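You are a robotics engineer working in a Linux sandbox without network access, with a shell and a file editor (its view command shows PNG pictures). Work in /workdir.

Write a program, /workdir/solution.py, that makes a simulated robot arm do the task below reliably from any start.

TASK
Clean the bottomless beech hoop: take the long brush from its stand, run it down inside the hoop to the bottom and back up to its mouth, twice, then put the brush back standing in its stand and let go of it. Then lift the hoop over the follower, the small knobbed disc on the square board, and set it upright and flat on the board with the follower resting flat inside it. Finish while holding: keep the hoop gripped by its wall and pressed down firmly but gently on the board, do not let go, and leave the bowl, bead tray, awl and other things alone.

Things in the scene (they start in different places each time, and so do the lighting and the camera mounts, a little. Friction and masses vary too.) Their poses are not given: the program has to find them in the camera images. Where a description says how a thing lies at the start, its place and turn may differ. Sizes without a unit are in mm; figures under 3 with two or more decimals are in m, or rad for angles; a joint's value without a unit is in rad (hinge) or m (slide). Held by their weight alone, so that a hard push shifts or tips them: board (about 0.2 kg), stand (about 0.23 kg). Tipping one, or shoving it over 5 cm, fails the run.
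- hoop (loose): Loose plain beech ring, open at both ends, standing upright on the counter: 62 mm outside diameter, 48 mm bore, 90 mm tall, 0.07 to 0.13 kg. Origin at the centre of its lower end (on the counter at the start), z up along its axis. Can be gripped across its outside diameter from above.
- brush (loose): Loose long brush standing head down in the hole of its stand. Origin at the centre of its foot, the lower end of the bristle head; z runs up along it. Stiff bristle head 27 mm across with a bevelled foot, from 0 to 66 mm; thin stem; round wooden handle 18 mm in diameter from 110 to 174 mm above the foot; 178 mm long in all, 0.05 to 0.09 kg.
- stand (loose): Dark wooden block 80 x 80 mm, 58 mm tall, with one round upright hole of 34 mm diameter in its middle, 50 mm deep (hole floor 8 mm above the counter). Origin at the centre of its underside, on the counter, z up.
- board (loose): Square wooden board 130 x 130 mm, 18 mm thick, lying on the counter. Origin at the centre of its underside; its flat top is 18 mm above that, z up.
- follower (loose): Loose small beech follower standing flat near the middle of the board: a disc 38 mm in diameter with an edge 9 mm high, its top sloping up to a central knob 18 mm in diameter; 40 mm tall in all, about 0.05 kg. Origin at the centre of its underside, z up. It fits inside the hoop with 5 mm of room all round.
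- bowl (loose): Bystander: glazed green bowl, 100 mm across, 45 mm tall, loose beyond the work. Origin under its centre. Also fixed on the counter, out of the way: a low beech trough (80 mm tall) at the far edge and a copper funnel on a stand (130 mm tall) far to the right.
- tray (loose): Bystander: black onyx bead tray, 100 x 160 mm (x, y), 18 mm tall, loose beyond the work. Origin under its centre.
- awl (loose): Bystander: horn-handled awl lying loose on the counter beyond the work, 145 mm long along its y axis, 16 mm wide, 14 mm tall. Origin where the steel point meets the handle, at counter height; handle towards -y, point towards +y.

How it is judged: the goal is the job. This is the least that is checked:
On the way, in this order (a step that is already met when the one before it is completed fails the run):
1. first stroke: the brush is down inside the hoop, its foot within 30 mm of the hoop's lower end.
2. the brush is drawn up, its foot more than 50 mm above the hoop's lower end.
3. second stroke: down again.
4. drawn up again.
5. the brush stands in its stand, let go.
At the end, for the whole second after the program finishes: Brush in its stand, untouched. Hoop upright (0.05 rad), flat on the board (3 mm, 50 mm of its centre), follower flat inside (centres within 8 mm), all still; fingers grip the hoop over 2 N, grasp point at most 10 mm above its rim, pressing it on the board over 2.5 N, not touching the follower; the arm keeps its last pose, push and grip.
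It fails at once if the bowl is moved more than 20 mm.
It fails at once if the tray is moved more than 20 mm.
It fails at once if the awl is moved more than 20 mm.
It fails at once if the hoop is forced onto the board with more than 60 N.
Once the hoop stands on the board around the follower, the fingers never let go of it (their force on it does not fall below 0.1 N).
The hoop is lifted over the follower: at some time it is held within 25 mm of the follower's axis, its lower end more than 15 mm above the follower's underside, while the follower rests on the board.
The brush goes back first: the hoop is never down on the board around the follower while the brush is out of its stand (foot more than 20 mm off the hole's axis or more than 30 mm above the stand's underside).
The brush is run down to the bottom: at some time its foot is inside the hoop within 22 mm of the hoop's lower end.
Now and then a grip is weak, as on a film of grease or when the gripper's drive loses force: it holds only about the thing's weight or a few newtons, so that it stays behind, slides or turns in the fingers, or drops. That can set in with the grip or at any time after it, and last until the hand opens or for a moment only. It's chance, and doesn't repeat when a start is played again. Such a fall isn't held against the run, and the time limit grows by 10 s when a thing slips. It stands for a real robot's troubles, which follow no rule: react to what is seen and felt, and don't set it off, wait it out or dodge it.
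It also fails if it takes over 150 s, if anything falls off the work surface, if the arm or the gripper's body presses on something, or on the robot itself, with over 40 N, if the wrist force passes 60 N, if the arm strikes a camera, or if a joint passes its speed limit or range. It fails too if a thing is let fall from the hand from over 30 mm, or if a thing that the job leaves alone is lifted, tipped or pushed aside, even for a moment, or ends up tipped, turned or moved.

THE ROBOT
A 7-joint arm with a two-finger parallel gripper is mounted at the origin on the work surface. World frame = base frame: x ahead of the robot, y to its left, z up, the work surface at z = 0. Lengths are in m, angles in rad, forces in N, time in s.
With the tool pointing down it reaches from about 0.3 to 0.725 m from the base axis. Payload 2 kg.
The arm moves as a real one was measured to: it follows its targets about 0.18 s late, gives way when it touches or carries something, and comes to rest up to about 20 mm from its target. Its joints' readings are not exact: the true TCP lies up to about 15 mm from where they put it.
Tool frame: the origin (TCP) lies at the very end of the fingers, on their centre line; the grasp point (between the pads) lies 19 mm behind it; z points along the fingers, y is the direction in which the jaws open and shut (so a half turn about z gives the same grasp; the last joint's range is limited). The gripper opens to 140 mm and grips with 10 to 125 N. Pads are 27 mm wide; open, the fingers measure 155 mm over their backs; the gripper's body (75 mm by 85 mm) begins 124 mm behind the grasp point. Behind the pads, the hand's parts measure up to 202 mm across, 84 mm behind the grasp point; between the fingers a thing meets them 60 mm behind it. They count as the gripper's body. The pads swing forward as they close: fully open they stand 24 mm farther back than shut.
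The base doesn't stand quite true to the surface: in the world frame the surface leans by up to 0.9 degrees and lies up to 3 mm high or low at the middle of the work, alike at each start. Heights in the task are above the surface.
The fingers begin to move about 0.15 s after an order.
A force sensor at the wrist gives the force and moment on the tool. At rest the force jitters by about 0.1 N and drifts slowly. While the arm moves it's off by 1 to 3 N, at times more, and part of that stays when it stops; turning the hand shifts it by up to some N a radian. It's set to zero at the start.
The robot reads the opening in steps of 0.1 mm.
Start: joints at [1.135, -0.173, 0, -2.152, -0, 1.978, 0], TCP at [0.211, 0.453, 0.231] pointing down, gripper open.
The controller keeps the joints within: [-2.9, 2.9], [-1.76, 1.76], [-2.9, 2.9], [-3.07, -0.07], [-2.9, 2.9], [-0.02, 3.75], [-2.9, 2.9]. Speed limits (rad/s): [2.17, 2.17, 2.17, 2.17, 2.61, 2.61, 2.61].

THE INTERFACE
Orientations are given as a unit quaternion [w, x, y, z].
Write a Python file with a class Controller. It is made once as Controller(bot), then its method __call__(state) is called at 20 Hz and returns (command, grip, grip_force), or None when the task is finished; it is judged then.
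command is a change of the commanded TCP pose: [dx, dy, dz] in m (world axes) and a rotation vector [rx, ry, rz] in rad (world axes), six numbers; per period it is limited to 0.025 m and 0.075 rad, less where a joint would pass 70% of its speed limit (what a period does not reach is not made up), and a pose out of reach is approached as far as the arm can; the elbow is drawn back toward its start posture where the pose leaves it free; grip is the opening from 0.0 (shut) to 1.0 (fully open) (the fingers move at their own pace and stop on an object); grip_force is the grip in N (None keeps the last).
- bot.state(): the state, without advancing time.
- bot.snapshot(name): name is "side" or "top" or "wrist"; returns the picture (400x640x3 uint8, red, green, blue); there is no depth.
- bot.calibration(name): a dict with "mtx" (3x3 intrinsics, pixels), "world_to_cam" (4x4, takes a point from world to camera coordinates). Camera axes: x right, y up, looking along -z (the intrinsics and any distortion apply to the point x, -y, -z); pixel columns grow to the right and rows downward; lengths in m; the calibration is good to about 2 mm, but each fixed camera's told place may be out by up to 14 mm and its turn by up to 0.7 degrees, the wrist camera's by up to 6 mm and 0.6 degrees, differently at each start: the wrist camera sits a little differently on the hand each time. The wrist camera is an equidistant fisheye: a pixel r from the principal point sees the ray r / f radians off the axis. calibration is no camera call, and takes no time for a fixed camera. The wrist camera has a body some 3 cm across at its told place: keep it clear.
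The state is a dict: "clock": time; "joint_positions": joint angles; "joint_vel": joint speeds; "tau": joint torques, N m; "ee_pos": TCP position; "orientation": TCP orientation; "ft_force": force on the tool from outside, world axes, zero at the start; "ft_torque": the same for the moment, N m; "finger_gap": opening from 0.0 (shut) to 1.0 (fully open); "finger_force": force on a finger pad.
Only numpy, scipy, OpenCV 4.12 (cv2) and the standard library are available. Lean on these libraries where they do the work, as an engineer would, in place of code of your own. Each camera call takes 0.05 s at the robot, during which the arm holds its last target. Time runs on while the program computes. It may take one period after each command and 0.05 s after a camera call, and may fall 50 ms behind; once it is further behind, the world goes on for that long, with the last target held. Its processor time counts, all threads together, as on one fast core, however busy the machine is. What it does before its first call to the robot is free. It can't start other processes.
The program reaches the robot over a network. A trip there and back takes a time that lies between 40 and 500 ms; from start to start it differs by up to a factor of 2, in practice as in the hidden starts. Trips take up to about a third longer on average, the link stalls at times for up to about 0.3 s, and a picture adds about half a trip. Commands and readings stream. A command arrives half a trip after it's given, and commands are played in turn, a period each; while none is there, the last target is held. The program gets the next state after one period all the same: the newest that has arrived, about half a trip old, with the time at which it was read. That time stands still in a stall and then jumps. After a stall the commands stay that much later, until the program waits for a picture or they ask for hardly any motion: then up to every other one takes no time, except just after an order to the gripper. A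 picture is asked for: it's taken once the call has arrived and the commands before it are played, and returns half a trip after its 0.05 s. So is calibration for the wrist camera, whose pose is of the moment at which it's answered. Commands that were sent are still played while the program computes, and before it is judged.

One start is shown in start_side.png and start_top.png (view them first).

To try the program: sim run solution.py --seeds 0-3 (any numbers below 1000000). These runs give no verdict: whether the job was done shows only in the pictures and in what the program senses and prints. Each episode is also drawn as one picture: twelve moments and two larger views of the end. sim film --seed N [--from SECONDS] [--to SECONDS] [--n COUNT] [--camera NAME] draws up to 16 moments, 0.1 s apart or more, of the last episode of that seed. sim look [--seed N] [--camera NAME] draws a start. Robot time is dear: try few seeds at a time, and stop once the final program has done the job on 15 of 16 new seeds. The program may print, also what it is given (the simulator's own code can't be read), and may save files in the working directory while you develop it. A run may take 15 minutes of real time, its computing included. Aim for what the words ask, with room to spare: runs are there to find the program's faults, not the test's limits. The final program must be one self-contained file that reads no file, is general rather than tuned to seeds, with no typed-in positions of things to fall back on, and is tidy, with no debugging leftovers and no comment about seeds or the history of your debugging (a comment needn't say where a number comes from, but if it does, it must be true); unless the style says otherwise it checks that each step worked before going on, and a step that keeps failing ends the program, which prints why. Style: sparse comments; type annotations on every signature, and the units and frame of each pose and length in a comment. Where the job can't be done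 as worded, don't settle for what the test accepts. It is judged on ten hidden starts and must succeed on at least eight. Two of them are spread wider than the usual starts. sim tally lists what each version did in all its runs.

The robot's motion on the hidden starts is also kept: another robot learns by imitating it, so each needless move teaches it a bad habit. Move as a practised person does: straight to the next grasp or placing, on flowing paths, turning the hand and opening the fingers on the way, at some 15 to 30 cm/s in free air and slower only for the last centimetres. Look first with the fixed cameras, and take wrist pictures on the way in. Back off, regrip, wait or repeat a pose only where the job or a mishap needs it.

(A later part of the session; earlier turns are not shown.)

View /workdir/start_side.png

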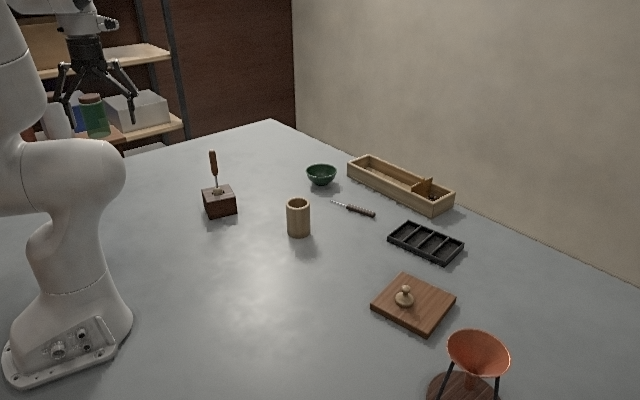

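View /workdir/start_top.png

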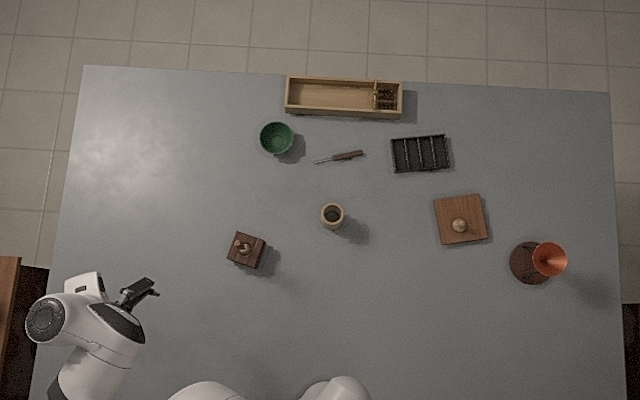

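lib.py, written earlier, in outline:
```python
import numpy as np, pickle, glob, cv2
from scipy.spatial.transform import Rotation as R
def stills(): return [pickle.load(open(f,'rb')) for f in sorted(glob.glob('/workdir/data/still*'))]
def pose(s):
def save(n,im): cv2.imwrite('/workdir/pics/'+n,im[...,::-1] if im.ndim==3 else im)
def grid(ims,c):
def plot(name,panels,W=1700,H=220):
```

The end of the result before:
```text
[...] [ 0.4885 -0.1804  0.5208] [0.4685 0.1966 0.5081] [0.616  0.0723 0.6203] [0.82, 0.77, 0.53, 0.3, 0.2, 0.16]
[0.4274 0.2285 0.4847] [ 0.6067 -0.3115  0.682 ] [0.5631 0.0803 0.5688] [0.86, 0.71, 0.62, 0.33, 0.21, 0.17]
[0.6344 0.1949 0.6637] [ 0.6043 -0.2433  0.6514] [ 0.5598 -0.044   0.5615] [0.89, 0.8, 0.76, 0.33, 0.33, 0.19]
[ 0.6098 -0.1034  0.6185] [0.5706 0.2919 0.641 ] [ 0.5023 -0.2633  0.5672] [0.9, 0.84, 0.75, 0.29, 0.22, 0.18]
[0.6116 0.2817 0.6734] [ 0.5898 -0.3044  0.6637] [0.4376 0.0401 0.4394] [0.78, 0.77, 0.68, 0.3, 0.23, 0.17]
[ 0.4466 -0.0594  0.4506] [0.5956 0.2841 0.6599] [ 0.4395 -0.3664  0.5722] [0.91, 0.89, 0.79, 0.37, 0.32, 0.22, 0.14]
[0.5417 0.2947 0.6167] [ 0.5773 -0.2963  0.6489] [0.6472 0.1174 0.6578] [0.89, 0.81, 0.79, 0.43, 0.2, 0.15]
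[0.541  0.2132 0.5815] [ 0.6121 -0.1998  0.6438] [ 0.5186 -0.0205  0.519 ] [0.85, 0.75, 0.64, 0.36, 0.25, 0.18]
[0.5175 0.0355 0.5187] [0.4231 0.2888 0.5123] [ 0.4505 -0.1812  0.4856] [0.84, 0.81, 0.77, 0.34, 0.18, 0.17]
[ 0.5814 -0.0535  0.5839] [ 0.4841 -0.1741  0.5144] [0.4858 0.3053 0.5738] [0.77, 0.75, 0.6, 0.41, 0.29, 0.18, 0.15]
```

```bash
cd /workdir; cat > src/30_task.py <<'E'


# ---------------------------------------------------------------------------------------- task

BRUSH_GRIP, HOOP_GRIP = 0.120, 0.053  # m, TCP above the thing's lower end
BRUSH_OPENING, HOOP_OPENING = 0.066, 0.094  # m
PRESS_FORCE = 9.0  # N
MAX_TRIES = 4
ON_WRIST = (0.01, 0.01, 0.006, 0.004, 0.004, 0.1)  # spread of a thing on the counter, see fit()
IN_HAND = (0.002, 0.0005, 0.003, 0.006, 0.03, 1e-4)


class Mishap(Exception):
    """Something went wrong that another try may mend."""


def bearing(position: Array) -> float:
    """Direction (rad) of a world position (m) from the robot's base."""
    return float(np.arctan2(position[1], position[0]))


def lean_for(*positions: Array) -> float:
    """Pitch (rad) that keeps the elbow bent above the farthest of these world positions (m)."""
    return -max(0.0, max(np.hypot(*p[:2]) for p in positions) - 0.64) / 0.46


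def upright(pose: Array) -> Array:
    """The pose stood exactly upright, with its world position (m) and yaw kept."""
    return make_pose(pose[:3, 3], bearing(pose[:3, 0]) * UP)


def clearance(start: Array, end: Array, point: Array) -> float:
    """Distance (m) of a point from a segment, all in the world's xy plane."""
    along = np.clip((point - start) @ (end - start) / ((end - start) @ (end - start) + 1e-9), 0, 1)
    return float(np.linalg.norm(start + along * (end - start) - point))


def route(start: Array, ends: Sequence[Array], obstacle: Array) -> list[Array]:
    """Shortest way to one of the ends that keeps the hand off a tall obstacle; world xy, m."""
    ring = [obstacle + radius * np.array([np.cos(angle), np.sin(angle)])
            for radius in (0.14, 0.18) for angle in np.arange(0, 2 * np.pi, 0.26)]
    wanted = min(0.125, np.linalg.norm(start - obstacle))

    def cost(way: list[Array]) -> float:
        legs = list(zip([start, *way], way))
        nearest = min(clearance(a, b, obstacle) for a, b in legs)
        stretch = max(abs(np.hypot(*point) - 0.53) for point in way) - 0.17
        return sum(np.linalg.norm(b - a) for a, b in legs) + 20 * (max(0, wanted - nearest) + max(0, stretch))

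    return min([[end] for end in ends] + [[via, end] for end in ends for via in ring], key=cost)


class Controller:
    def __init__(self, bot: Any) -> None:
        self.bot = bot
        self.things: dict[Shape, Array] = {}  # world poses, as the arm's readings would put them
        self.held: Shape | None = None
        self.in_hand = np.eye(4)  # pose of the held thing in the tool frame
        self.strokes = 0
        self.arm: Arm | None = None
        self.steps = self.run()

    def __call__(self, state: dict[str, Any]) -> Command | None:
        if self.arm:
            self.arm.state = state
        try:
            return next(self.steps, None)
        except Failure as failure:
            print(f"Giving up: {failure}")
            return None

    def run(self) -> Steps:
        self.survey()
        yield from self.take_brush()
        yield from self.clean_hoop()
        yield from self.return_brush()
        yield from self.take_hoop()
        yield from self.place_hoop()

    # ------------------------------------------------------------------------------------ looking

    def fixed_view(self, name: str) -> View:
        calibration = self.bot.calibration(name)
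        return View(self.bot.snapshot(name), np.array(calibration["mtx"]), camera_pose(calibration), False)

    def survey(self) -> None:
        """Find the things from above, and the wrist camera's seat from its picture of the fingers."""
        top = self.fixed_view("top")
        self.things = find_things(top)
        if len(self.things) < 3:
            raise Failure("the stand, the hoop and the board are not all to be seen")
        on_board = Body(FOLLOWER, self.things[BOARD] @ make_pose(BOARD_HEIGHT * UP))
        self.things[FOLLOWER] = fit(top, on_board, [], ON_COUNTER, 0.065).pose
        self.things[BRUSH] = self.things[STAND] @ make_pose(HOLE_FLOOR * UP)

        image = self.bot.snapshot("wrist")
        asked = self.bot.state()["clock"]
        calibration = self.bot.calibration("wrist")
        self.arm = Arm(self.bot.state(), min(0.6, self.bot.state()["clock"] - asked))
        self.intrinsics = np.array(calibration["mtx"])
        told = np.linalg.inv(self.arm.pose) @ camera_pose(calibration)
        view = View(image, self.intrinsics, told, True)
        pads = Fit(np.eye(4), 0.0)
        for radius in (0.011, 0.0):
            pads = fit(view, Body(Hand(self.arm.gap), pads.pose), [], (0.003, 0.003, 0.003, 0.003, 0.003, 0.006), radius)
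        if pads.support < 0.5:
            raise Failure("the wrist camera does not show the fingers")
        self.mount = np.linalg.inv(pads.pose) @ told  # camera in the tool frame

    def look(self) -> Steps:
        """Let the arm come to rest and return the wrist camera's view."""
        yield from self.arm.hold(0.25)
        image = self.bot.snapshot("wrist")
        self.arm.state = self.bot.state()
        self.arm.rest()
        self.arm.watch()
        if self.held:
            self.things[self.held] = self.arm.pose @ self.in_hand
        return View(image, self.intrinsics, self.arm.pose @ self.mount, True)

    def others(self, shape: Shape) -> list[Body]:
        """What may hide a thing."""
        return [Body(Hand(self.arm.gap), self.arm.pose),
                *(Body(s, self.things[s]) for s in (STAND, BRUSH, HOOP, FOLLOWER) if s is not shape)]

    def locate(self, view: View, shape: Shape, radius: float, others: Sequence[Body] | None = None) -> Array:
        """Refine a standing thing's pose, looking up to `radius` (m) around; returns its shift (m, world)."""
        found = fit(view, Body(shape, self.things[shape]), others or self.others(shape), ON_WRIST, radius)
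        found = fit(view, Body(shape, found.pose), others or self.others(shape), ON_WRIST)
        if found.support < 0.4:
            raise Mishap("a thing is not where it was seen")
        shift = found.pose[:3, 3] - self.things[shape][:3, 3]
        self.things[shape] = upright(found.pose)
        return shift

    def shift(self, shift: Array, *shapes: Shape) -> None:
        """Move the poses by a world vector (m)."""
        for shape in shapes:
            self.things[shape] = make_pose(shift) @ self.things[shape]

    def check_in_hand(self, view: View) -> None:
        found = fit(view, Body(self.held, self.arm.pose @ self.in_hand), self.others(self.held)[:1], IN_HAND)
        self.things[self.held] = found.pose
        self.in_hand = np.linalg.inv(self.arm.pose) @ found.pose

    # ------------------------------------------------------------------------------------ handling

    def at(self, shape: Shape, height: float = 0.0) -> Array:
        """World point (m) on a thing's axis, `height` (m) above its origin."""
        return transform(self.things[shape], height * UP)

    def carrying(self, position: Array, yaw: float | None = None) -> Array:
        """The place at which the held thing stands upright with its origin at a world position (m)."""
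        axis = self.in_hand[:3, 2]
        place = np.r_[0, 0, 0, bearing(position) if yaw is None else yaw, -np.arctan2(axis[0], -axis[2])]
        place[:3] = position - transform(place_pose(place), self.in_hand[:3, 3])
        return place

    def grip(self, shape: Shape, width: float) -> Steps:
        """Close the fingers on a thing `width` (m) across."""
        arm = self.arm
        arm.opening = 0.0
        yield from arm.wait_for(lambda: arm.gap < width + 0.003 and arm.state["finger_force"] > 2 or arm.gap < width / 2, 3.0)
        if abs(arm.gap - width) > 0.004:
            raise Mishap("the fingers missed")
        seen = np.linalg.inv(arm.pose) @ self.things[shape]
        axis = unit(seen[:3, 2] * [1, 0, 1])  # the pads centre the thing and square it
        self.in_hand = np.eye(4)
        self.in_hand[:3] = np.column_stack([np.cross([0, -1, 0], axis), [0, -1, 0], axis, seen[:3, 3] * [1, 0, 1]])
        self.held, arm.work_point = shape, self.in_hand[:3, 3]

        def watch() -> None:
            if arm.gap < width - 0.005:
                raise Mishap("it slipped out of the fingers")
        arm.watch = watch

    def release(self, opening: float) -> Steps:
        """Open the fingers to `opening` (m)."""
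        arm = self.arm
        self.held, arm.work_point, arm.watch = None, np.zeros(3), lambda: None
        start, arm.opening = arm.gap, opening
        yield from arm.hold(0.35)

    # ------------------------------------------------------------------------------------ the job

    def take_brush(self) -> Steps:
        arm = self.arm
        arm.opening = BRUSH_OPENING
        angles = [bearing(self.at(STAND)), lean_for(self.at(STAND), self.at(HOOP))]
        yield from arm.move(np.r_[self.at(BRUSH, BRUSH_LENGTH + 0.045), angles])
        view = yield from self.look()
        self.shift(self.locate(view, STAND, 0.045, self.others(STAND)[:1]), BRUSH, HOOP, BOARD, FOLLOWER)
        self.locate(view, STAND, 0.0)
        self.things[BRUSH] = self.things[STAND] @ make_pose(HOLE_FLOOR * UP)
        self.things[BRUSH] = fit(view, Body(BRUSH, self.things[BRUSH]), self.others(BRUSH),
                                 (0.001, 0.001, 0.001, 0.02, 0.02, 1e-4)).pose
        yield from arm.move(np.r_[self.at(BRUSH, BRUSH_LENGTH + 0.005), angles], np.r_[self.at(BRUSH, BRUSH_GRIP), angles],
                            blend=0.025, speed=0.15, slow_length=0.02, gate=(0.0, 0.002))
        yield from self.grip(BRUSH, 0.018)

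    def clean_hoop(self) -> Steps:
        arm = self.arm
        above = self.carrying(self.at(HOOP, HOOP_HEIGHT + 0.03))
        lifted = np.r_[arm.place[:2], above[2] + 0.01, arm.place[3:]]
        yield from arm.move(lifted, above, blend=0.05)
        view = yield from self.look()
        self.locate(view, HOOP, 0.03)
        self.check_in_hand(view)
        arm.work_point = self.in_hand[:3, 3]
        yaw = arm.place[3]
        mouth, bottom = (self.carrying(self.at(HOOP, h), yaw) for h in (HOOP_HEIGHT - 0.005, 0.006))
        yield from arm.move(self.carrying(self.at(HOOP, HOOP_HEIGHT + 0.012), yaw), bottom, blend=0.012, speed=0.15,
                            gate=(HOOP_HEIGHT + 0.004, 0.006))
        yield from arm.move(mouth, speed=0.15)
        yield from arm.move(bottom, speed=0.15)

    def return_brush(self) -> Steps:
        arm = self.arm
        lifted = self.carrying(self.at(HOOP, HOOP_HEIGHT + 0.06), arm.place[3])
        yield from arm.move(lifted, self.carrying(self.at(STAND, HOOP_HEIGHT + 0.02)),
                            self.carrying(self.at(STAND, STAND_HEIGHT + 0.028)), blend=0.045)
        view = yield from self.look()
        self.locate(view, STAND, 0.012)
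        self.check_in_hand(view)
        arm.work_point = self.in_hand[:3, 3]
        yaw = arm.place[3]
        yield from arm.move(self.carrying(self.at(STAND, STAND_HEIGHT + 0.015), yaw),
                            self.carrying(self.at(STAND, HOLE_FLOOR - 0.003), yaw),
                            blend=0.01, speed=0.06, gate=(STAND_HEIGHT + 0.001, 0.002))
        yield from arm.hold(0.6)
        self.things[BRUSH] = self.things[STAND] @ make_pose(HOLE_FLOOR * UP)
        yield from self.release(HOOP_OPENING)

    def take_hoop(self) -> Steps:
        arm = self.arm
        angles = [bearing(self.at(HOOP)), 0.0]
        clear = self.at(BRUSH, BRUSH_LENGTH + 0.04)
        above = self.at(HOOP, HOOP_HEIGHT + 0.035)
        away = clear + unit((above - clear) * [1, 1, 0]) * 0.1
        yield from arm.move(np.r_[clear, arm.place[3:]], np.r_[away, (arm.place[3:] + angles) / 2], np.r_[above, angles])
        view = yield from self.look()
        self.locate(view, HOOP, 0.02)
        yield from arm.move(np.r_[self.at(HOOP, HOOP_HEIGHT), angles], np.r_[self.at(HOOP, HOOP_GRIP), angles],
                            blend=0.02, speed=0.15, slow_length=0.015, gate=(0.0, 0.003))
        yield from self.grip(HOOP, 0.062)

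    def place_hoop(self) -> Steps:
        arm = self.arm
        above = self.at(FOLLOWER, FOLLOWER_HEIGHT + 0.022)
        sides = bearing(above) + np.radians([-95, -60, 0, 60, 95])
        way = route(arm.place[:2], above[:2] + 0.07 * np.column_stack([np.cos(sides), np.sin(sides)]), self.at(BRUSH)[:2])
        places = [self.carrying(np.r_[point, above[2]]) for point in way[:-1]]
        places.append(self.carrying(np.r_[way[-1], above[2]], bearing(above)))
        yield from arm.move(np.r_[arm.place[:2], places[0][2] + 0.01, arm.place[3:]], *places, blend=0.06)
        view = yield from self.look()
        self.shift(self.locate(view, BOARD, 0.03), FOLLOWER)
        self.things[FOLLOWER] = fit(view, Body(FOLLOWER, self.things[FOLLOWER]), self.others(FOLLOWER), ON_COUNTER, 0.01).pose
        self.check_in_hand(view)
        arm.work_point = self.in_hand[:3, 3]
        yaw = arm.place[3]
        yield from arm.move(self.carrying(self.at(FOLLOWER, FOLLOWER_HEIGHT + 0.022), yaw),
                            self.carrying(self.at(FOLLOWER), yaw), blend=0.02, speed=0.2, slow_length=0.04, gate=(0.02, 0.002))
        for _ in range(12):
            yield from arm.step(arm.place - [0, 0, 0.0012, 0, 0], False)
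        yield from arm.hold(1.5)
        view = yield from self.look()


def camera_pose(calibration: dict[str, Any]) -> Array:
    """World pose of a camera as the robot tells it."""
    return np.linalg.inv(calibration["world_to_cam"]) @ np.diag([1.0, -1, -1, 1])
E
cat > src/90_dev.py <<'E'

import pickle as _pk, time as _tm, sys as _sys
_N={STAND:'stand',BOARD:'board',HOOP:'hoop',BRUSH:'brush',FOLLOWER:'foll'}
_L=dict(log=[],fits=[],views=[],ev=[])
_V=View.__init__
def _vi(s,im,K,p,f): _V(s,im,K,p,f); s.id=len(_L['views']); _L['views'].append((im,K,p,f,len(_L['log'])))
View.__init__=_vi
_fit=fit
def fit(view,body,others,spread,radius=0.0):
    r=_fit(view,body,others,spread,radius)
    nm=lambda b:_N.get(b.shape) or b.shape.inner*2
    _L['fits'].append((view.id,nm(body),body.pose,[(nm(o),o.pose) for o in others],spread,radius,r.pose,r.support,_sys._getframe(1).f_code.co_name)); return r
_C=Controller
class Controller(_C):
    def __call__(s,st):
        t=_tm.process_time()
        try: r=_C.__call__(s,st)
        except Exception as e:
            import traceback; traceback.print_exc(file=_sys.stdout); r=None
        a=s.arm; names=[];g=s.steps
        while g is not None and getattr(g,'gi_frame',None): names.append(g.gi_code.co_name); g=g.gi_yieldfrom
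        if a: _L['log'].append(dict(st=a.state,place=a.place.copy(),sent=a.sent.copy(),trim=a.trim.copy(),wp=a.work_point.copy(),op=a.opening,sl=a.sliding.copy(),names=names,cpu=_tm.process_time()-t,delay=a.delay,q=a.joints.copy()))
        if r is None:
            _L['things']={_N[k]:v for k,v in s.things.items()}
            fn=f'/workdir/data/run_{_tm.time():.3f}.pkl';_pk.dump(_L,open(fn,'wb')); print(fn[-18:-4])
        elif INJECT: r=INJECT(s,names,r)
        return r
INJECT=None
E
cat > build.sh <<'E'
cd /workdir; cat src/10_vision.py src/20_arm.py src/30_task.py | grep -v '# DEV' > solution.py; cat solution.py src/90_dev.py $1 > dev.py
E
cat > rep.py <<'E'
import sys
from lib import *
exec(open('solution.py').read())
exec(open('vis.py').read().split("FLIP=")[1].split('\n',2)[2])
SH=dict(stand=STAND,board=BOARD,hoop=HOOP,brush=BRUSH,foll=FOLLOWER)
sh=lambda n:SH.get(n) or Hand(n)
def load(k):
    fs=sorted(glob.glob('data/run_*'))
    return pickle.load(open(fs[int(k)] if len(k)<5 else [f for f in fs if k in f][0],'rb'))
def view(L,i): im,K,p,f,_=L['views'][i]; v=View(im,K,p,f); v.im=im; return v
def sheet(L,S=320,pr=True):
    ims=[]
    for i in range(2,len(L['views'])):
        fs=[f for f in L['fits'] if f[0]==i]; v=view(L,i); last={}
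        for f in fs:
            if pr: print(' v',i,f[8],f[1],'shift',np.round((np.linalg.inv(f[2])@f[6])[:3,3]*1e3,1),'rot',np.round(np.degrees(R.from_matrix((np.linalg.inv(f[2])@f[6])[:3,:3]).as_rotvec()),1),'sup %.2f'%f[7],'at',np.round(f[6][:3,3]*1e3,1))
            last[f[1]]=f
        if not last: ims.append(cv2.resize(v.im[:,120:520],(S,S))); continue
        f0=list(last.values())[0]
        ims.append(overlay(v,[Body(sh(n),f[6]) for n,f in last.items()],transform(f0[6],np.array([0,0,.05])),75 if 'board' in last else 55,S,[Body(sh(n),p) for n,p in f0[3][:1]]))
    return ims
def timeline(L):
    o=[];prev=None
    for l in L['log']:
        n='/'.join(x for x in l['names'][1:] if x!='step')
        if n!=prev: o.append(f"{l['st']['clock']:.1f} {n}");prev=n
    print(' | '.join(o)); print('cpu',[round(l['cpu'],2) for l in L['log'] if l['cpu']>.04],'delay',L['log'][0]['delay'])
def curves(L):
    g=L['log'];t=np.array([l['st']['clock'] for l in g]);d=g[0]['delay']
    wp=np.array([transform(pose(l['st']),l['wp']) for l in g]);ref=np.array([transform(place_pose(l['place']),l['wp']) for l in g])
    err=np.clip((wp-ref)*1e3,-12,12); F=np.array([l['st']['ft_force'] for l in g]);tr=np.array([l['trim'] for l in g])*1e3
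    re=np.clip(np.degrees([pose_change(place_pose(l['place']),pose(l['st']))[3:] for l in g]),-2,2)
    return [('z ref/meas',[(t,ref[:,2]*1e3),(t,wp[:,2]*1e3),(t,[l['st']['finger_gap']*140 for l in g]),(t,[l['st']['finger_force'] for l in g])]),('err',[(t,err[:,i]) for i in range(3)]),('trim',[(t,tr[:,i]) for i in range(3)]),('rot',[(t,re[:,i]) for i in range(2)]),('F',[(t,F[:,i]) for i in range(3)])]
if __name__=='__main__':
    ims=[];P=[]
    for k in sys.argv[1:]:
        L=load(k);timeline(L);x=sheet(L);ims+=x+[x[0]*0]*(-len(x)%6) if x else [];P+=curves(L)
    save('b.png',grid(ims,6));plot('a.png',P,1900,200 if len(P)>5 else 260)
E
sh build.sh; sim run dev.py --seeds 2 && python3 rep.py -1
```

```text
seed 2: ran (9.73 s, 0.05 s of it while the program computed)
  peaks (forces smoothed over 0.04 s; joint_speed as a share of its limit): {'wrist_N': 2.32, 'joint_speed': 0.28}
  printed:
    Traceback (most recent call last):
      File "/workdir/dev.py", line 825, in __call__
        try: r=_C.__call__(s,st)
               ~~~~~~~~~~~^^^^^^
      File "/workdir/dev.py", line 604, in __call__
        return next(self.steps, None)
      File "/workdir/dev.py", line 612, in run
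        yield from self.clean_hoop()
      File "/workdir/dev.py", line 742, in clean_hoop
        yield from arm.move(lifted, above, blend=0.05)
      File "/workdir/dev.py", line 534, in move
        yield from self.step(place)
      File "/workdir/dev.py", line 492, in step
        self.watch()
        ~~~~~~~~~~^^
      File "/workdir/dev.py", line 711, in watch
        raise Mishap("it slipped out of the fingers")
    program.Mishap: it slipped out of the fingers
    1799219799.117
seed 2 drawn, picture: /workdir/pics/film_19_2.png
1 run
1.5 take_brush/move | 3.3 take_brush/look/hold | 4.2 take_brush/move | 5.5 take_brush/move/wait_for | 5.6 take_brush/move | 5.7 take_brush/grip/wait_for | 6.6 clean_hoop/move | 7.8 
cpu [0.08, 0.06] delay 12
 v 2 locate stand shift [0.2 4.5 4.4] rot [-0.  -0.   1.2] sup 0.60 at [536.7 373.8   4.4]
 v 2 locate stand shift [-0.1  0.   0.7] rot [-0. -0.  0.] sup 0.61 at [536.6 373.6   5. ]
 v 2 locate stand shift [-0.2  0.1  0.4] rot [-0.  -0.  -0.1] sup 0.65 at [536.5 373.5   5.4]
 v 2 locate stand shift [ 0. -0.  0.] rot [-0. -0. -0.] sup 0.65 at [536.5 373.5   5.4]
 v 2 take_brush brush shift [0.4 0.4 0.1] rot [0.2 0.3 0. ] sup 0.61 at [536.3 374.   13.5]
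```

View /workdir/pics/a.png

View /workdir/pics/film_19_2.png

View /workdir/pics/b.png

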